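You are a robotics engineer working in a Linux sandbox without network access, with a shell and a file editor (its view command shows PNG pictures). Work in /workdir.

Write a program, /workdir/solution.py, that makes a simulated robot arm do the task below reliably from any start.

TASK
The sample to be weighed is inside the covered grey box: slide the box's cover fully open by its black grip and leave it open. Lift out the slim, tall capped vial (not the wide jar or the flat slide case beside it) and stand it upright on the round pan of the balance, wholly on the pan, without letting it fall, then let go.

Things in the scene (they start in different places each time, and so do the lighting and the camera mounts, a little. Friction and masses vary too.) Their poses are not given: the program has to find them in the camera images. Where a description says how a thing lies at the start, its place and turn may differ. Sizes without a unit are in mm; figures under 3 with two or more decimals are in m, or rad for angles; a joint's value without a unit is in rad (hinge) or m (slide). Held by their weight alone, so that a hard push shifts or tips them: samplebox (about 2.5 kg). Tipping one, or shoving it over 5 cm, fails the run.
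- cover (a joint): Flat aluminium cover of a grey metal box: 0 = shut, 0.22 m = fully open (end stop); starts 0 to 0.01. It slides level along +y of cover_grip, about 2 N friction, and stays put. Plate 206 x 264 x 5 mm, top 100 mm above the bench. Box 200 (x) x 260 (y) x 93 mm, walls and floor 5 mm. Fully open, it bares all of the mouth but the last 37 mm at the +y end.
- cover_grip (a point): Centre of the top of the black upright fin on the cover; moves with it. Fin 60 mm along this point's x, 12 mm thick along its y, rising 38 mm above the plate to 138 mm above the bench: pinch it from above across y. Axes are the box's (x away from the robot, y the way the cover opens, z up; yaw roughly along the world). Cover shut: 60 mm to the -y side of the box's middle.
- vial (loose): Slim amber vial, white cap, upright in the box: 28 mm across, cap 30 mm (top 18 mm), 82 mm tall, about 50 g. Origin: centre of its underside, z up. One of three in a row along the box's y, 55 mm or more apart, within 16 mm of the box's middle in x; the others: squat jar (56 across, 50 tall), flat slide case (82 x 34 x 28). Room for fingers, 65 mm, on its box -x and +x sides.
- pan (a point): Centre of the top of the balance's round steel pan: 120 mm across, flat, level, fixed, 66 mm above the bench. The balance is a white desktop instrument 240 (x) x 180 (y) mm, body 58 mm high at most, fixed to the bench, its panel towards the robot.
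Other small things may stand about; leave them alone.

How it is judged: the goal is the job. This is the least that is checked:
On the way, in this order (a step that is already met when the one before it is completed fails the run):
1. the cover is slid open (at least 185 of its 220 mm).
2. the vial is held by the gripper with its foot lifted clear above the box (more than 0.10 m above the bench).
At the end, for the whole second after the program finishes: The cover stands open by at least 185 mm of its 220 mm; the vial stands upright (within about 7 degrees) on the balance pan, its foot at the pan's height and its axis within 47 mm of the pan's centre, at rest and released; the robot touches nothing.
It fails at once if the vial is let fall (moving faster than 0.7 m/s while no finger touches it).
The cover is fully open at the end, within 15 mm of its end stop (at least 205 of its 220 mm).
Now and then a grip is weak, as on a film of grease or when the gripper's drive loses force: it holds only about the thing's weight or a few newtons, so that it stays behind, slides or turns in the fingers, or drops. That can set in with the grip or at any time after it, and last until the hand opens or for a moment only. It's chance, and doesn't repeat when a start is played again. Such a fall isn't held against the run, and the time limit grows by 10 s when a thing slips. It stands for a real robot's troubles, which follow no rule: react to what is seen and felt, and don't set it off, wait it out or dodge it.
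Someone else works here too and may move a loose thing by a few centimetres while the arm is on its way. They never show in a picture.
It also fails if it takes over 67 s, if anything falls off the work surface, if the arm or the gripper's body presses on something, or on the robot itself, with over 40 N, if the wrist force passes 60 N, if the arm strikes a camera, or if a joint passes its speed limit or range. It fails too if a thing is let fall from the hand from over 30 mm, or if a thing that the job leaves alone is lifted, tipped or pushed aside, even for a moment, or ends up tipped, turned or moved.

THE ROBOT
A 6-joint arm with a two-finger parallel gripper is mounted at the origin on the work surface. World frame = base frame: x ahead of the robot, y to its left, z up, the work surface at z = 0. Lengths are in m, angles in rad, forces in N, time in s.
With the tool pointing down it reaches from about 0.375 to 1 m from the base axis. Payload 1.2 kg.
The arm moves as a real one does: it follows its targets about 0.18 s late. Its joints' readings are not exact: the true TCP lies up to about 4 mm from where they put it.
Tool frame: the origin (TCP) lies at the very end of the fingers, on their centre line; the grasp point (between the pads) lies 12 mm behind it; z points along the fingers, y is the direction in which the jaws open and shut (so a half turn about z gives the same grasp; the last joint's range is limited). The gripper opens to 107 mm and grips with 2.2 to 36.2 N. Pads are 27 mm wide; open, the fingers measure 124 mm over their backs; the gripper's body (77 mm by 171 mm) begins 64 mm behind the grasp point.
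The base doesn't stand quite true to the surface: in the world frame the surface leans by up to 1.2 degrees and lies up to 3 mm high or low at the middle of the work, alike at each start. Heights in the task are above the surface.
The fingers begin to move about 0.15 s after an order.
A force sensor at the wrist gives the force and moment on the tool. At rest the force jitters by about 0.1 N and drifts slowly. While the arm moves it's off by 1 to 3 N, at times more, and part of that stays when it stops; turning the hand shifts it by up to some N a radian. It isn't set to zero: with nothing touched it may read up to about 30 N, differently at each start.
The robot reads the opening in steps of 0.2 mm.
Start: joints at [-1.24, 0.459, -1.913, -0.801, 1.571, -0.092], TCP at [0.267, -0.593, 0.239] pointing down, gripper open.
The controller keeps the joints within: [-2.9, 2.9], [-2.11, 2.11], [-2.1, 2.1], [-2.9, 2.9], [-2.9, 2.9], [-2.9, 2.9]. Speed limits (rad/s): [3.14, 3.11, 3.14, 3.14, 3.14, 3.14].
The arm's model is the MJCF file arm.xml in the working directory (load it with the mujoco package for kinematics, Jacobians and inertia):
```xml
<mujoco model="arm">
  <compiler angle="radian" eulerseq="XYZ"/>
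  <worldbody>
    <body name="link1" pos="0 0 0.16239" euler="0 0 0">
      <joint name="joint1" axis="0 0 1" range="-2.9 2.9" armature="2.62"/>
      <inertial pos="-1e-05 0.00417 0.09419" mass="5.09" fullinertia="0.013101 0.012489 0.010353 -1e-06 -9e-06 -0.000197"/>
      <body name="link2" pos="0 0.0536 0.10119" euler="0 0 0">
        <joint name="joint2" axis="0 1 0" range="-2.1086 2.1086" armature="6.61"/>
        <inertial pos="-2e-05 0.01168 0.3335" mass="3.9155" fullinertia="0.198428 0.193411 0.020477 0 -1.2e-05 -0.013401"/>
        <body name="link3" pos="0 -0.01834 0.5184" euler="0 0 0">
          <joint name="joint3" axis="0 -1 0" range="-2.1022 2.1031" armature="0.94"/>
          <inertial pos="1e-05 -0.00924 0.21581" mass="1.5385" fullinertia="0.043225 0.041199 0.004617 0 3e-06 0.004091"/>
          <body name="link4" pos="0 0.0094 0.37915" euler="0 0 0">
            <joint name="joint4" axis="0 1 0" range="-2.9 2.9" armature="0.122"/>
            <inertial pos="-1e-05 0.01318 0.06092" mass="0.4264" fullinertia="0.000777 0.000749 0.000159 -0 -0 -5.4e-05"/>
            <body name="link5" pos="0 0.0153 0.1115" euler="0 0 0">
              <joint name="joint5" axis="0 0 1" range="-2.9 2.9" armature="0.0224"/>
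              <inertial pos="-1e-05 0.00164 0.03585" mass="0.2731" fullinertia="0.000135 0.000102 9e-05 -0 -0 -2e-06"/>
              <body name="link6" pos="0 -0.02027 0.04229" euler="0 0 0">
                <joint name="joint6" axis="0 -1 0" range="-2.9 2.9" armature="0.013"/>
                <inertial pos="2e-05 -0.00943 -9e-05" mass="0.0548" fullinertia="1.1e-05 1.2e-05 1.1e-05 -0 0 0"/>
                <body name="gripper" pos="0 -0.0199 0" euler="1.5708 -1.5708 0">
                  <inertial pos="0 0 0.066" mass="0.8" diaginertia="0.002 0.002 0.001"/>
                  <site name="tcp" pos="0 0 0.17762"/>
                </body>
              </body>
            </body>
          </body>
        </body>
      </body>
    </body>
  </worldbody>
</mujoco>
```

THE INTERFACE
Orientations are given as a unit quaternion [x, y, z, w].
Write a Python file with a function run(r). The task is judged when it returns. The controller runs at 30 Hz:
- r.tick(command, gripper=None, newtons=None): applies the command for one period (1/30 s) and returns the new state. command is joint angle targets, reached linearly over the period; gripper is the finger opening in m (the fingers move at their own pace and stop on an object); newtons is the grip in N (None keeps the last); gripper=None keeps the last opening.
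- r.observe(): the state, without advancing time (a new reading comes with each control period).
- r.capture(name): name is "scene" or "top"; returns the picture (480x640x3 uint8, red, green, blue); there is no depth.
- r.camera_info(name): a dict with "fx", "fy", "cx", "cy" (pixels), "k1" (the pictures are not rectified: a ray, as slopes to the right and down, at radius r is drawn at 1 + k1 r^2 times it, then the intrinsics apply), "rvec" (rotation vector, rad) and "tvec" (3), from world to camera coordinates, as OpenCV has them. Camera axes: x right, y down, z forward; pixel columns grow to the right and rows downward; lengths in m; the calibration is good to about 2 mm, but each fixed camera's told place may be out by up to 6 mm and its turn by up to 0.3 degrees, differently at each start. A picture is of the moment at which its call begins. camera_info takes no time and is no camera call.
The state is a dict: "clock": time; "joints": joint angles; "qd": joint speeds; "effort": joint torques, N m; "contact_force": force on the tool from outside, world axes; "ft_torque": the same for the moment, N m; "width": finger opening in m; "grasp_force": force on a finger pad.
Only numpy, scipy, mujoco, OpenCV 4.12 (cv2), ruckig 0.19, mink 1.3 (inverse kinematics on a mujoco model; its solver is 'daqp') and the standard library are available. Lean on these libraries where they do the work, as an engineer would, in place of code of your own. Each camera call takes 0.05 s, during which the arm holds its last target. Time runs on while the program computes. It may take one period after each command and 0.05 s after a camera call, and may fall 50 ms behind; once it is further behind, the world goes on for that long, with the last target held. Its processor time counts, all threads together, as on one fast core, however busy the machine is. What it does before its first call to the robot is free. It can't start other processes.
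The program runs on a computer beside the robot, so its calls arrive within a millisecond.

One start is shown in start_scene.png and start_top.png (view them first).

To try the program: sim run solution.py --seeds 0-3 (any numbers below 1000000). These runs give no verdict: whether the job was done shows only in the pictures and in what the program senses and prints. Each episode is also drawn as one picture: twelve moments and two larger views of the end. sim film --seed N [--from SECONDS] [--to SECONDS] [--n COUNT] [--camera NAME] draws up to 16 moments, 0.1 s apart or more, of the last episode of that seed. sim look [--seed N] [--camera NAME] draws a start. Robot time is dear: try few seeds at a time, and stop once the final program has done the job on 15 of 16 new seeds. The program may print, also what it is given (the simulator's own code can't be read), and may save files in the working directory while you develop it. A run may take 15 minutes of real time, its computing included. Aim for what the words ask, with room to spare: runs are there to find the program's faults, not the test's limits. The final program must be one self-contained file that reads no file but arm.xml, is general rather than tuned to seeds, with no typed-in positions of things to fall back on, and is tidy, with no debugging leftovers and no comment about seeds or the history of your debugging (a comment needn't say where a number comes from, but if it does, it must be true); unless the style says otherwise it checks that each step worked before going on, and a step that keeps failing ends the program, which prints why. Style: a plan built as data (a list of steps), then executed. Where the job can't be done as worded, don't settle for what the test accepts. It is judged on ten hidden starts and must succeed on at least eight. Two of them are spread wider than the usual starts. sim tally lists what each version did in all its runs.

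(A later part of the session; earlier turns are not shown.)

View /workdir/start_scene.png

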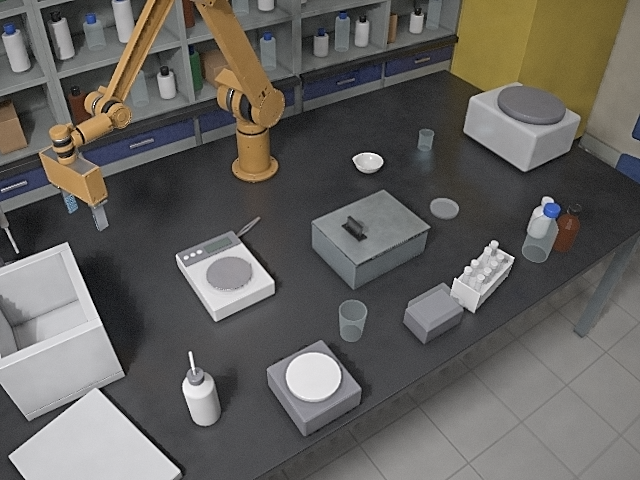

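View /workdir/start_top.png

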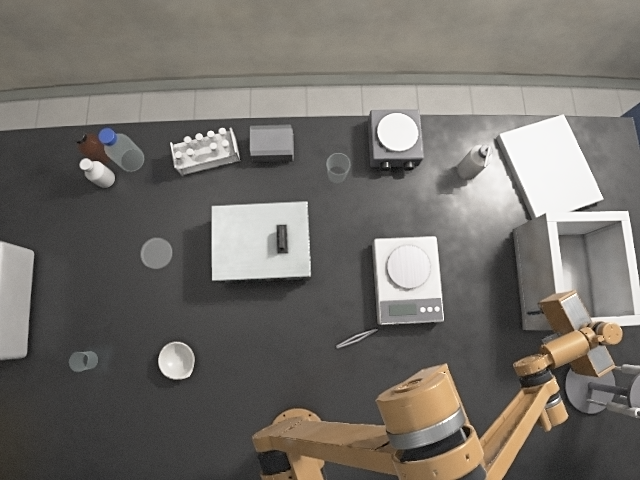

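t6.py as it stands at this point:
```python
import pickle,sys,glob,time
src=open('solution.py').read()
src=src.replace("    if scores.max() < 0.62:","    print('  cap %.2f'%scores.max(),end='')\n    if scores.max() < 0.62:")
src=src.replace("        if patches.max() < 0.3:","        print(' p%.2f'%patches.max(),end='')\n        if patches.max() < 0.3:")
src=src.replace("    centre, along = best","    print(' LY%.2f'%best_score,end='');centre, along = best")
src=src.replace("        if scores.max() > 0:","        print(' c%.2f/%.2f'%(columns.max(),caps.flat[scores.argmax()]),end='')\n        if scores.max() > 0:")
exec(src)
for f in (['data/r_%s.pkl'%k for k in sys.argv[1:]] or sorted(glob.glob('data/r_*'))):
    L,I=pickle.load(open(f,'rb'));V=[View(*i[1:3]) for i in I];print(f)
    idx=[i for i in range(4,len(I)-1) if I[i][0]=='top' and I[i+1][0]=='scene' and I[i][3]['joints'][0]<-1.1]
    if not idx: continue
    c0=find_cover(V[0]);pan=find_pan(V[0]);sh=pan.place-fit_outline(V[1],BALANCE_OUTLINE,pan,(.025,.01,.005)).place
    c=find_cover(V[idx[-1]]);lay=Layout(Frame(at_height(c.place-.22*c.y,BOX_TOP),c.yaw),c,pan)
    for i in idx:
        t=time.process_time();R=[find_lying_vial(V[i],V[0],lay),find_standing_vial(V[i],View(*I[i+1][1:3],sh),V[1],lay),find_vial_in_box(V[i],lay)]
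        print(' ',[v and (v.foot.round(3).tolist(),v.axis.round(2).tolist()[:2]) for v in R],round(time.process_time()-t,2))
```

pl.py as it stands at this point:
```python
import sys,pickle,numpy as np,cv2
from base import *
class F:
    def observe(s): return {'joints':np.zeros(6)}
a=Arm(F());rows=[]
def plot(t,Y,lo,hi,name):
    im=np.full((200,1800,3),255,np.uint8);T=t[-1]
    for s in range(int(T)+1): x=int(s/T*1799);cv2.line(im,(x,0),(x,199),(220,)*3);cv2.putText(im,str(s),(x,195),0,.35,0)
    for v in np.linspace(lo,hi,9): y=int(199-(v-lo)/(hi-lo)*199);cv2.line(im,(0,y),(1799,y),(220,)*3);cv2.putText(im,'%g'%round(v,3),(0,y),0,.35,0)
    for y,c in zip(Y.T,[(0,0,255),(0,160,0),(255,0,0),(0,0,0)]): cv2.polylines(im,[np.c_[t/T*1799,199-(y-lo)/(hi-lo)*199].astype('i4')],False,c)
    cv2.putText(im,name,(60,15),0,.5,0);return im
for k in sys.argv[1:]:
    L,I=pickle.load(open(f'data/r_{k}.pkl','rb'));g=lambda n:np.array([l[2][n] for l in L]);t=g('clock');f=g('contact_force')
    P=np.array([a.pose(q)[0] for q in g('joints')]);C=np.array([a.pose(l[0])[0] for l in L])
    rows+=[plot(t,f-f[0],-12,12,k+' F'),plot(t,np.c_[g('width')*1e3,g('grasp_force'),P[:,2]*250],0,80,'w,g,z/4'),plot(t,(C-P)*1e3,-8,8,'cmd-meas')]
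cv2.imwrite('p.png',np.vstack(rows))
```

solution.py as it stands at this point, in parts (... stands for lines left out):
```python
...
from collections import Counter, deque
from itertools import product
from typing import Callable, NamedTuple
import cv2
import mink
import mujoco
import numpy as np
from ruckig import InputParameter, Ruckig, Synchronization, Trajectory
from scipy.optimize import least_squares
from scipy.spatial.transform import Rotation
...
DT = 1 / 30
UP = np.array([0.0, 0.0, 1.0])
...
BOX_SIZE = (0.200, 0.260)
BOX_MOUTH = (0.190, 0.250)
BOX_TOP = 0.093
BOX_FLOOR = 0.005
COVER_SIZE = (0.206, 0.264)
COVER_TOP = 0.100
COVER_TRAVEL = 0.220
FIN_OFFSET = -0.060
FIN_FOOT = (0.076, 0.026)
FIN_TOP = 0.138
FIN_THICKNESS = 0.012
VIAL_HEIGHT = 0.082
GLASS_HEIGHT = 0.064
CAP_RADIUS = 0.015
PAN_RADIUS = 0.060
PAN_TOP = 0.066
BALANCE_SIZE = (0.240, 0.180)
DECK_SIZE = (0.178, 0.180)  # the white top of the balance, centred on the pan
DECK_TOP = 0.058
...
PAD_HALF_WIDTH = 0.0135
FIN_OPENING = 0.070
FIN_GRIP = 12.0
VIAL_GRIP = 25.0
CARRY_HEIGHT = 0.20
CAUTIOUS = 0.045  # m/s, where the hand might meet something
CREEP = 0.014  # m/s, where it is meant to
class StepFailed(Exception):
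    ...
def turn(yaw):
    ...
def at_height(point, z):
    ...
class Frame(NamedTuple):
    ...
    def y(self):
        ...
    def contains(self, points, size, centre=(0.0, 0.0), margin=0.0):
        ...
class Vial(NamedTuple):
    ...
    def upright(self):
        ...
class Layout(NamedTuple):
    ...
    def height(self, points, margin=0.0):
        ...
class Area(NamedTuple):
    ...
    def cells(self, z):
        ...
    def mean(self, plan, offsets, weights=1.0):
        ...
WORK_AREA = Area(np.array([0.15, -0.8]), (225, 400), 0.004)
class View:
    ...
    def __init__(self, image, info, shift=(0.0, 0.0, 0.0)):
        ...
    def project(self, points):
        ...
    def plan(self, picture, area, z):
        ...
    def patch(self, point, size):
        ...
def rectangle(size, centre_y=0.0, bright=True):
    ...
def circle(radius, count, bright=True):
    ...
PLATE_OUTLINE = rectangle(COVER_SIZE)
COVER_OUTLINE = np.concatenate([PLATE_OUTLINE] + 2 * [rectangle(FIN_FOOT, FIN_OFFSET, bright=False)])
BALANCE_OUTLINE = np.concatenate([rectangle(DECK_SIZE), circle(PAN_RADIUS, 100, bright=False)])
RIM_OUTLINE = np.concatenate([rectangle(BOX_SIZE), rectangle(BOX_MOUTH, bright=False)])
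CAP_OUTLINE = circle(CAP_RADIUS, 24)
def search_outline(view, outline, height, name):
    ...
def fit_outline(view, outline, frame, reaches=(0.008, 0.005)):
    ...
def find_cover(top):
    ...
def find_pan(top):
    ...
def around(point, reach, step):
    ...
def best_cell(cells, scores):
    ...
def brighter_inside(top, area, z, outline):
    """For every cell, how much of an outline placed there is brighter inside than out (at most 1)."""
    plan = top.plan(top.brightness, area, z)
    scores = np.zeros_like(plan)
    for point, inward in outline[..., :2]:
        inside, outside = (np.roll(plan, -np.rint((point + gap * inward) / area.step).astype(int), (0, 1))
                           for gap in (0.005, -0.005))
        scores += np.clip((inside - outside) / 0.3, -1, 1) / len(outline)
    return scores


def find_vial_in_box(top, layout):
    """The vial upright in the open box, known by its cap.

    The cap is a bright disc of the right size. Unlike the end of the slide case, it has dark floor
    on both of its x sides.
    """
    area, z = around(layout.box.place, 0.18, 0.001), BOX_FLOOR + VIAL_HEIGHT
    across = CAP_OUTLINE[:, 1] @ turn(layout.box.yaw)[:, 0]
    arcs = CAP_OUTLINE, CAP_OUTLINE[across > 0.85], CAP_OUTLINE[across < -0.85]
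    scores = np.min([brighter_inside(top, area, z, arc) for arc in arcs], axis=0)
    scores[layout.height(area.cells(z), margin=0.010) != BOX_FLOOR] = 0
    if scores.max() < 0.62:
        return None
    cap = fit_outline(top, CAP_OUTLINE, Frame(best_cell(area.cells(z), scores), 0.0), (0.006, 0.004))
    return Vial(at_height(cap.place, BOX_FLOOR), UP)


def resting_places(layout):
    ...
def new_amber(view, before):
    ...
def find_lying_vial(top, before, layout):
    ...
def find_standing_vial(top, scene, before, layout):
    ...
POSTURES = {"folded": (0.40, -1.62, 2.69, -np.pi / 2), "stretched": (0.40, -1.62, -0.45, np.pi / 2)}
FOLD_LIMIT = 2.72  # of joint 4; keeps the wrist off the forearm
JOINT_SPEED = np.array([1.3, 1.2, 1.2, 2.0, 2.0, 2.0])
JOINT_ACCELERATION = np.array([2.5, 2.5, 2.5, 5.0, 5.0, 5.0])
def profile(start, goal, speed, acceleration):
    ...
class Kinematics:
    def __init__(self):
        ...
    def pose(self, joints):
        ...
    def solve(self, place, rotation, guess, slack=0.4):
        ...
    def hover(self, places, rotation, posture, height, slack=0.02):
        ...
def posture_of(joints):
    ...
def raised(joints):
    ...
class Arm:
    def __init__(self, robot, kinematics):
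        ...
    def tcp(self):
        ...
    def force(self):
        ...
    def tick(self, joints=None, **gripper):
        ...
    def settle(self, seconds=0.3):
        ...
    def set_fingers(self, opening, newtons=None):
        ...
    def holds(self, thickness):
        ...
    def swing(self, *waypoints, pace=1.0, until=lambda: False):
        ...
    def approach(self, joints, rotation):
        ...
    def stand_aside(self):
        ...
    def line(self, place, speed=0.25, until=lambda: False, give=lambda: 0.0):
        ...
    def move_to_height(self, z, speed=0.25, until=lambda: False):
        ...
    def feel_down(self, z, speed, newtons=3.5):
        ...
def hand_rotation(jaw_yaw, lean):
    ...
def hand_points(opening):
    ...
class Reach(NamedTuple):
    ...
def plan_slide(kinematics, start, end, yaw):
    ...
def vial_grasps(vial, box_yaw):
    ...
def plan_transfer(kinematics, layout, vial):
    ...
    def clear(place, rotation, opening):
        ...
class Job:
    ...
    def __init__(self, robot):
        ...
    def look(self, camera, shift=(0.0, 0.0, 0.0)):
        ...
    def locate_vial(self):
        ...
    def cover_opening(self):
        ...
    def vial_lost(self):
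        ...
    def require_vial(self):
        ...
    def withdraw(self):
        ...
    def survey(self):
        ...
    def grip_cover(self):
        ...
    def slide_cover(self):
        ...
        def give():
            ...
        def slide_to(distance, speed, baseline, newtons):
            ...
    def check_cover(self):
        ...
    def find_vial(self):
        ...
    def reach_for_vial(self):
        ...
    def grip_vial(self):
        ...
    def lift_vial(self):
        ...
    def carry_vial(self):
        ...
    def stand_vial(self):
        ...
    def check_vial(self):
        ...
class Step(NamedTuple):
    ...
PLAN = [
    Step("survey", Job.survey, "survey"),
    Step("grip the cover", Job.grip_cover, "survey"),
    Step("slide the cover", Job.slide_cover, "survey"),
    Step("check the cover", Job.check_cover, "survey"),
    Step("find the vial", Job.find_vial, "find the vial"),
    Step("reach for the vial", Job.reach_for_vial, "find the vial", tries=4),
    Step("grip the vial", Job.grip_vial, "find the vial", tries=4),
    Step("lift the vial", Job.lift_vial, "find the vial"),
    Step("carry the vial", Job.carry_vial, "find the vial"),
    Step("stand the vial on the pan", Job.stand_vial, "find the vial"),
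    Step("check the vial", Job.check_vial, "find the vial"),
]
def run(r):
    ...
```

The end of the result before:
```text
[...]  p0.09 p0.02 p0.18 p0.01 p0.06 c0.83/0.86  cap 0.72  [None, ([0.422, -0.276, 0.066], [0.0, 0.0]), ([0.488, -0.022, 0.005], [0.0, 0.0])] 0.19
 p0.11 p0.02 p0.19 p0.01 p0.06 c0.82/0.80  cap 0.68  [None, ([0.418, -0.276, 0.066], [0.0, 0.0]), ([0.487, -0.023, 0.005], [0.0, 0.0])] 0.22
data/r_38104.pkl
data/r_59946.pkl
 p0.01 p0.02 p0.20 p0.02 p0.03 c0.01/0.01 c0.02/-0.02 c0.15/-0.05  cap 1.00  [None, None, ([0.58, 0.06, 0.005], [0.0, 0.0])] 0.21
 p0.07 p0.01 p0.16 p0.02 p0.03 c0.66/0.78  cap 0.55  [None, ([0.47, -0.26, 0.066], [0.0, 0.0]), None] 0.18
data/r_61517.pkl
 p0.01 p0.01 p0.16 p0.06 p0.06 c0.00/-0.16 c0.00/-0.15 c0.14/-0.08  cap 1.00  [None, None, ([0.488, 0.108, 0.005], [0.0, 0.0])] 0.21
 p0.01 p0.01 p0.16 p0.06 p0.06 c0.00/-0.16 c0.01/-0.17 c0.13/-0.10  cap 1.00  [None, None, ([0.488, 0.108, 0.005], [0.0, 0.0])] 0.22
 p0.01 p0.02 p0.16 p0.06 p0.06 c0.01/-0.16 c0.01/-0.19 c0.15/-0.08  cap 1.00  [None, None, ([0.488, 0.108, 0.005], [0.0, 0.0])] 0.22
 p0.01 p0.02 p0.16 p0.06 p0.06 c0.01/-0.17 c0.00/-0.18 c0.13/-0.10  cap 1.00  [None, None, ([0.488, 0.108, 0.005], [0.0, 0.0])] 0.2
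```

```bash
cd /workdir; sed -i 's/for gap in (0.005, -0.005)/for gap in (0.004, -0.003)/; s/scores.max() < 0.62/scores.max() < 0.7/' solution.py; sed -i 's/0\.62:/0.7:/g' t6.py; python t6.py | grep -o 'cap [0-9.]*' | xargs; (cat solution.py rec.py; echo "DROP=('carry the vial',28)") > dev.py; sim run dev.py --seeds 1,5,7
```

```text
cap 1.00 cap 0.53 cap 0.53 cap 0.54 cap 1.00 cap 0.49 cap 1.00 cap 1.00 cap 1.00 cap 1.00
seed 1: ran (49.61 s, 2.08 s of it while the program computed)
  peaks (forces smoothed over 0.04 s; joint_speed as a share of its limit): {'wrist_N': 10.69, 'joint_speed': 0.64}
  printed:
    The cover is open by 221 mm.
     shift [ 4.1 -6.6  2.1] scene [-15.  17.   0.] boxmoved [-1.9  2.1  0. ] 0.002
     vial [0.494 0.191 0.005] [0. 0. 1.] inbox [-0.001 -0.08 ] pan [ 0.57 -0.38  0.06] lean [8. 8.] folded 0.075
    Step 'carry the vial' failed at 26.9 s: the vial slipped out of the fingers.
     vial [0.628 0.034 0.015] [ 0.87 -0.5  -0.  ] inbox [ 0.029 -0.285] pan [ 0.57 -0.38  0.06] lean [35. 55.] stretched 0.06
    The vial stands on the pan, 5 mm from its centre.
     log 38104 survey@0.0 grip_cover@0.0 [True 22.1] slide_cover@9.1 check_cover@17.5 find_vial@17.5 reach_for_vial@17.5 ncc0.96 grip_vial@21.4 lift_vial@24.2 carry_vial@25.4 find_vial@29.9 reach_for_vial@29.9 grip_vial@33.6 [True 22.5] lift_vial@37.8 carry_vial@39.2 stand_vial@41.3 [True 81.3] check_vial@47.9
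seed 5: ran (65.21 s, 2.38 s of it while the program computed)
  peaks (forces smoothed over 0.04 s; joint_speed as a share of its limit): {'wrist_N': 15.57, 'joint_speed': 0.64}
  printed:
    The cover is open by 218 mm.
     shift [0.7 3.9 2.8] scene [-6.  8.  0.] boxmoved [-0.6  5.4  0. ] -0.001
     vial [0.468 0.32  0.005] [0. 0. 1.] inbox [0.008 0.057] pan [ 0.57 -0.31  0.06] lean [0. 0.] folded 0.075
    Step 'carry the vial' failed at 28.2 s: the vial slipped out of the fingers.
     vial [ 0.64  -0.036  0.015] [ 0.5  -0.87 -0.  ] inbox [ 0.244 -0.26 ] pan [ 0.57 -0.31  0.06] lean [35. 55.] stretched 0.06
    Step 'grip the vial' failed at 36.7 s: the fingers met something on the way down to the vial.
     vial [ 0.64  -0.036  0.015] [ 0.5  -0.87 -0.  ] inbox [ 0.244 -0.26 ] pan [ 0.57 -0.31  0.06] lean [35. 55.] stretched 0.06
    Step 'grip the vial' failed at 44.6 s: the fingers met something on the way down to the vial.
     vial [ 0.64  -0.036  0.015] [ 0.5  -0.87 -0.  ] inbox [ 0.244 -0.26 ] pan [ 0.57 -0.31  0.06] lean [35. 55.] stretched 0.06
    Step 'grip the vial' failed at 52.6 s: the fingers met something on the way down to the vial.
     vial [ 0.64  -0.036  0.015] [ 0.5  -0.87 -0.  ] inbox [ 0.244 -0.26 ] pan [ 0.57 -0.31  0.06] lean [35. 55.] stretched 0.06
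    Step 'grip the vial' failed at 60.5 s: the fingers met something on the way down to the vial.
    Giving up: 'grip the vial' has failed 4 times.
     log 15840 survey@0.0 grip_cover@0.0 [True 22.8] slide_cover@9.1 check_cover@18.5 find_vial@18.5 reach_for_vial@18.5 ncc0.99 grip_vial@22.6 lift_vial@25.5 carry_vial@26.7 find_vial@31.1 reach_for_vial@31.1 grip_vial@34.9 [True 7.2] find_vial@40.0 reach_for_vial@40.0 grip_vial@42.8 [True 7.2] find_vial@48.0 reach_for_vial@48.0 grip_vial@50.8 [True 7.2] find_vial@55.9 reach_for_vial@55.9 grip_vial@58.7 [True 7.1]
seed 7: ran (49.68 s, 1.51 s of it while the program computed)
  peaks (forces smoothed over 0.04 s; joint_speed as a share of its limit): {'wrist_N': 8.07, 'joint_speed': 0.64}
  printed:
    The cover is open by 219 mm.
     shift [0.7 6.5 0.7] scene [-4. -0.  0.] boxmoved [0.1 2.7 0. ] 0.001
     vial [0.548 0.241 0.005] [0. 0. 1.] inbox [-0.001 -0.016] pan [ 0.53 -0.44  0.06] lean [8. 8.] folded 0.075
    Step 'carry the vial' failed at 27.8 s: the vial slipped out of the fingers.
     vial [0.654 0.061 0.015] [ 0.74 -0.67 -0.  ] inbox [ 0.124 -0.183] pan [ 0.53 -0.44  0.06] lean [35. 55.] stretched 0.06
    The vial stands on the pan, 8 mm from its centre.
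     log 107060 survey@0.0 grip_cover@0.0 [True 23.0] slide_cover@8.7 check_cover@18.3 find_vial@18.3 reach_for_vial@18.3 ncc1.00 grip_vial@22.2 lift_vial@25.1 carry_vial@26.3 find_vial@31.0 reach_for_vial@31.0 grip_vial@34.6 [True 29.6] lift_vial@38.3 carry_vial@39.7 stand_vial@41.7 [True 80.7] check_vial@48.2
seed 1 drawn, picture: /workdir/pics/film_18_1.png
seed 5 drawn, picture: /workdir/pics/film_18_5.png
seed 7 drawn, picture: /workdir/pics/film_18_7.png
3 run
```

View /workdir/pics/film_18_5.png

View /workdir/pics/film_18_7.png

```bash
cd /workdir; sim film --seed 5 --from 35.6 --to 37 --n 4; sim film --seed 7 --from 36 --to 44.5 --n 6; python t6.py 15840 107060 38104; python pl.py 15840 107060
```

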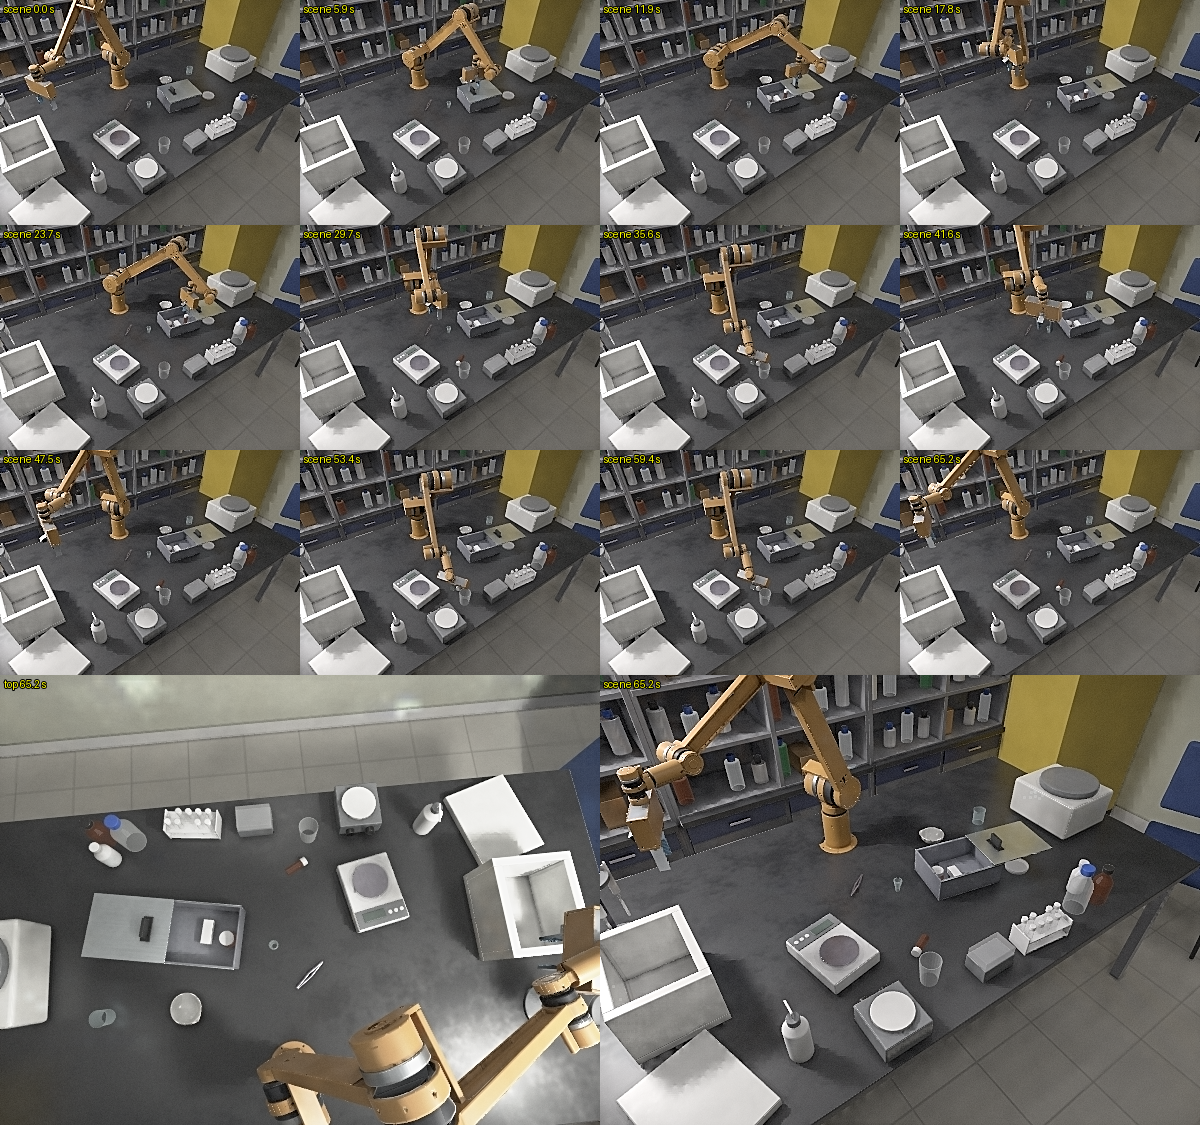

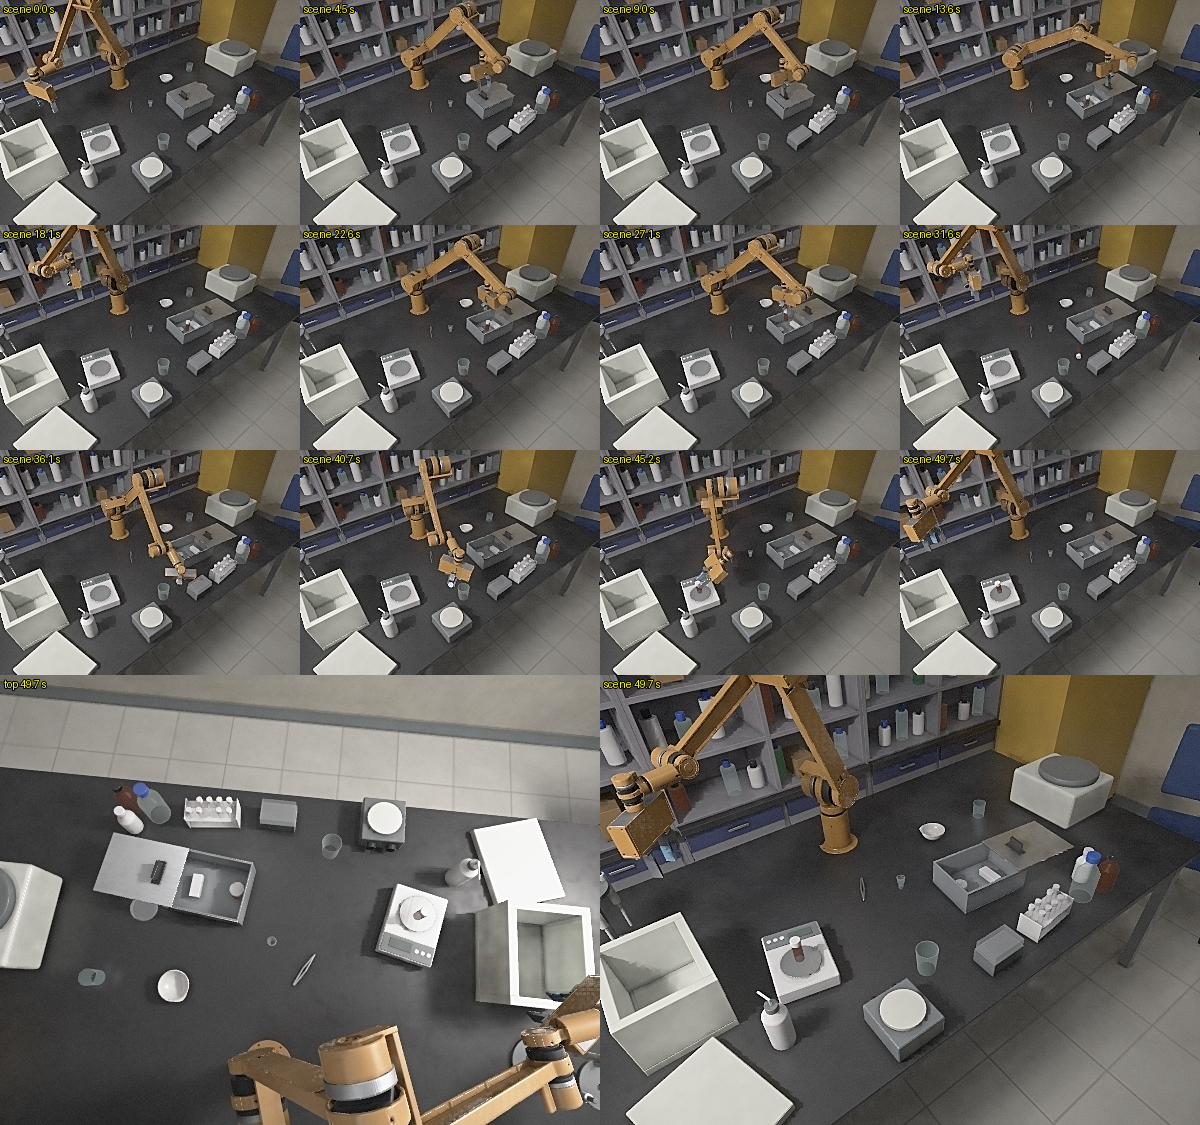

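```text
picture: /workdir/pics/part_1_5.png
picture: /workdir/pics/part_2_7.png
data/r_15840.pkl
 p0.01 p0.01 p0.21 p0.00 p0.02 c0.01/-0.24 c0.02/-0.18 c0.17/0.03  cap 1.00  [None, None, ([0.468, 0.32, 0.005], [0.0, 0.0])] 0.18
 p0.01 p0.01 p0.22 p0.00 p0.73 LY0.73 c0.01/-0.22 c0.02/-0.22 c0.88/0.01  cap 0.50  [([0.64, -0.036, 0.015], [0.5, -0.87]), None, None] 0.27
 p0.01 p0.01 p0.21 p0.00 p0.75 LY0.74 c0.03/-0.21 c0.02/-0.21 c0.88/0.03  cap 0.50  [([0.64, -0.036, 0.015], [0.5, -0.87]), None, None] 0.3
 p0.01 p0.01 p0.21 p0.00 p0.75 LY0.74 c0.04/-0.21 c0.02/-0.21 c0.88/0.03  cap 0.51  [([0.64, -0.036, 0.015], [0.5, -0.87]), None, None] 0.33
 p0.01 p0.01 p0.22 p0.00 p0.74 LY0.74 c0.03/-0.22 c0.02/-0.22 c0.89/0.02  cap 0.51  [([0.64, -0.036, 0.015], [0.5, -0.87]), None, None] 0.27
data/r_107060.pkl
 p0.01 p0.03 p0.21 p0.01 p0.04 c0.01/-0.10 c0.02/-0.12 c0.20/-0.14  cap 1.00  [None, None, ([0.548, 0.241, 0.005], [0.0, 0.0])] 0.23
 p0.01 p0.03 p0.18 p0.02 p0.74 LY0.77 c0.02/-0.08 c0.02/-0.11 c0.94/-0.24  cap 0.50  [([0.654, 0.061, 0.015], [0.74, -0.67]), None, None] 0.35
 p0.13 p0.03 p0.19 p0.02 p0.02 c0.62/0.19  cap 0.51  [None, ([0.518, -0.44, 0.066], [0.0, 0.0]), None] 0.2
data/r_38104.pkl
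 p0.00 p0.01 p0.36 p0.01 p0.02 c0.00/-0.16 c0.01/-0.15 c0.03/-0.07  cap 1.00  [None, None, ([0.494, 0.191, 0.005], [0.0, 0.0])] 0.26
 p0.00 p0.01 p0.36 p0.01 p0.79 LY0.69 c0.00/-0.11 c0.01/-0.15 c0.90/-0.15  cap 0.46  [([0.628, 0.034, 0.015], [0.87, -0.5]), None, None] 0.34
 p0.32 p0.01 p0.37 p0.01 p0.03 c0.70/0.46  cap 0.47  [None, ([0.57, -0.376, 0.066], [0.0, 0.0]), None] 0.43
```

View /workdir/pics/part_1_5.png

View /workdir/pics/part_2_7.png

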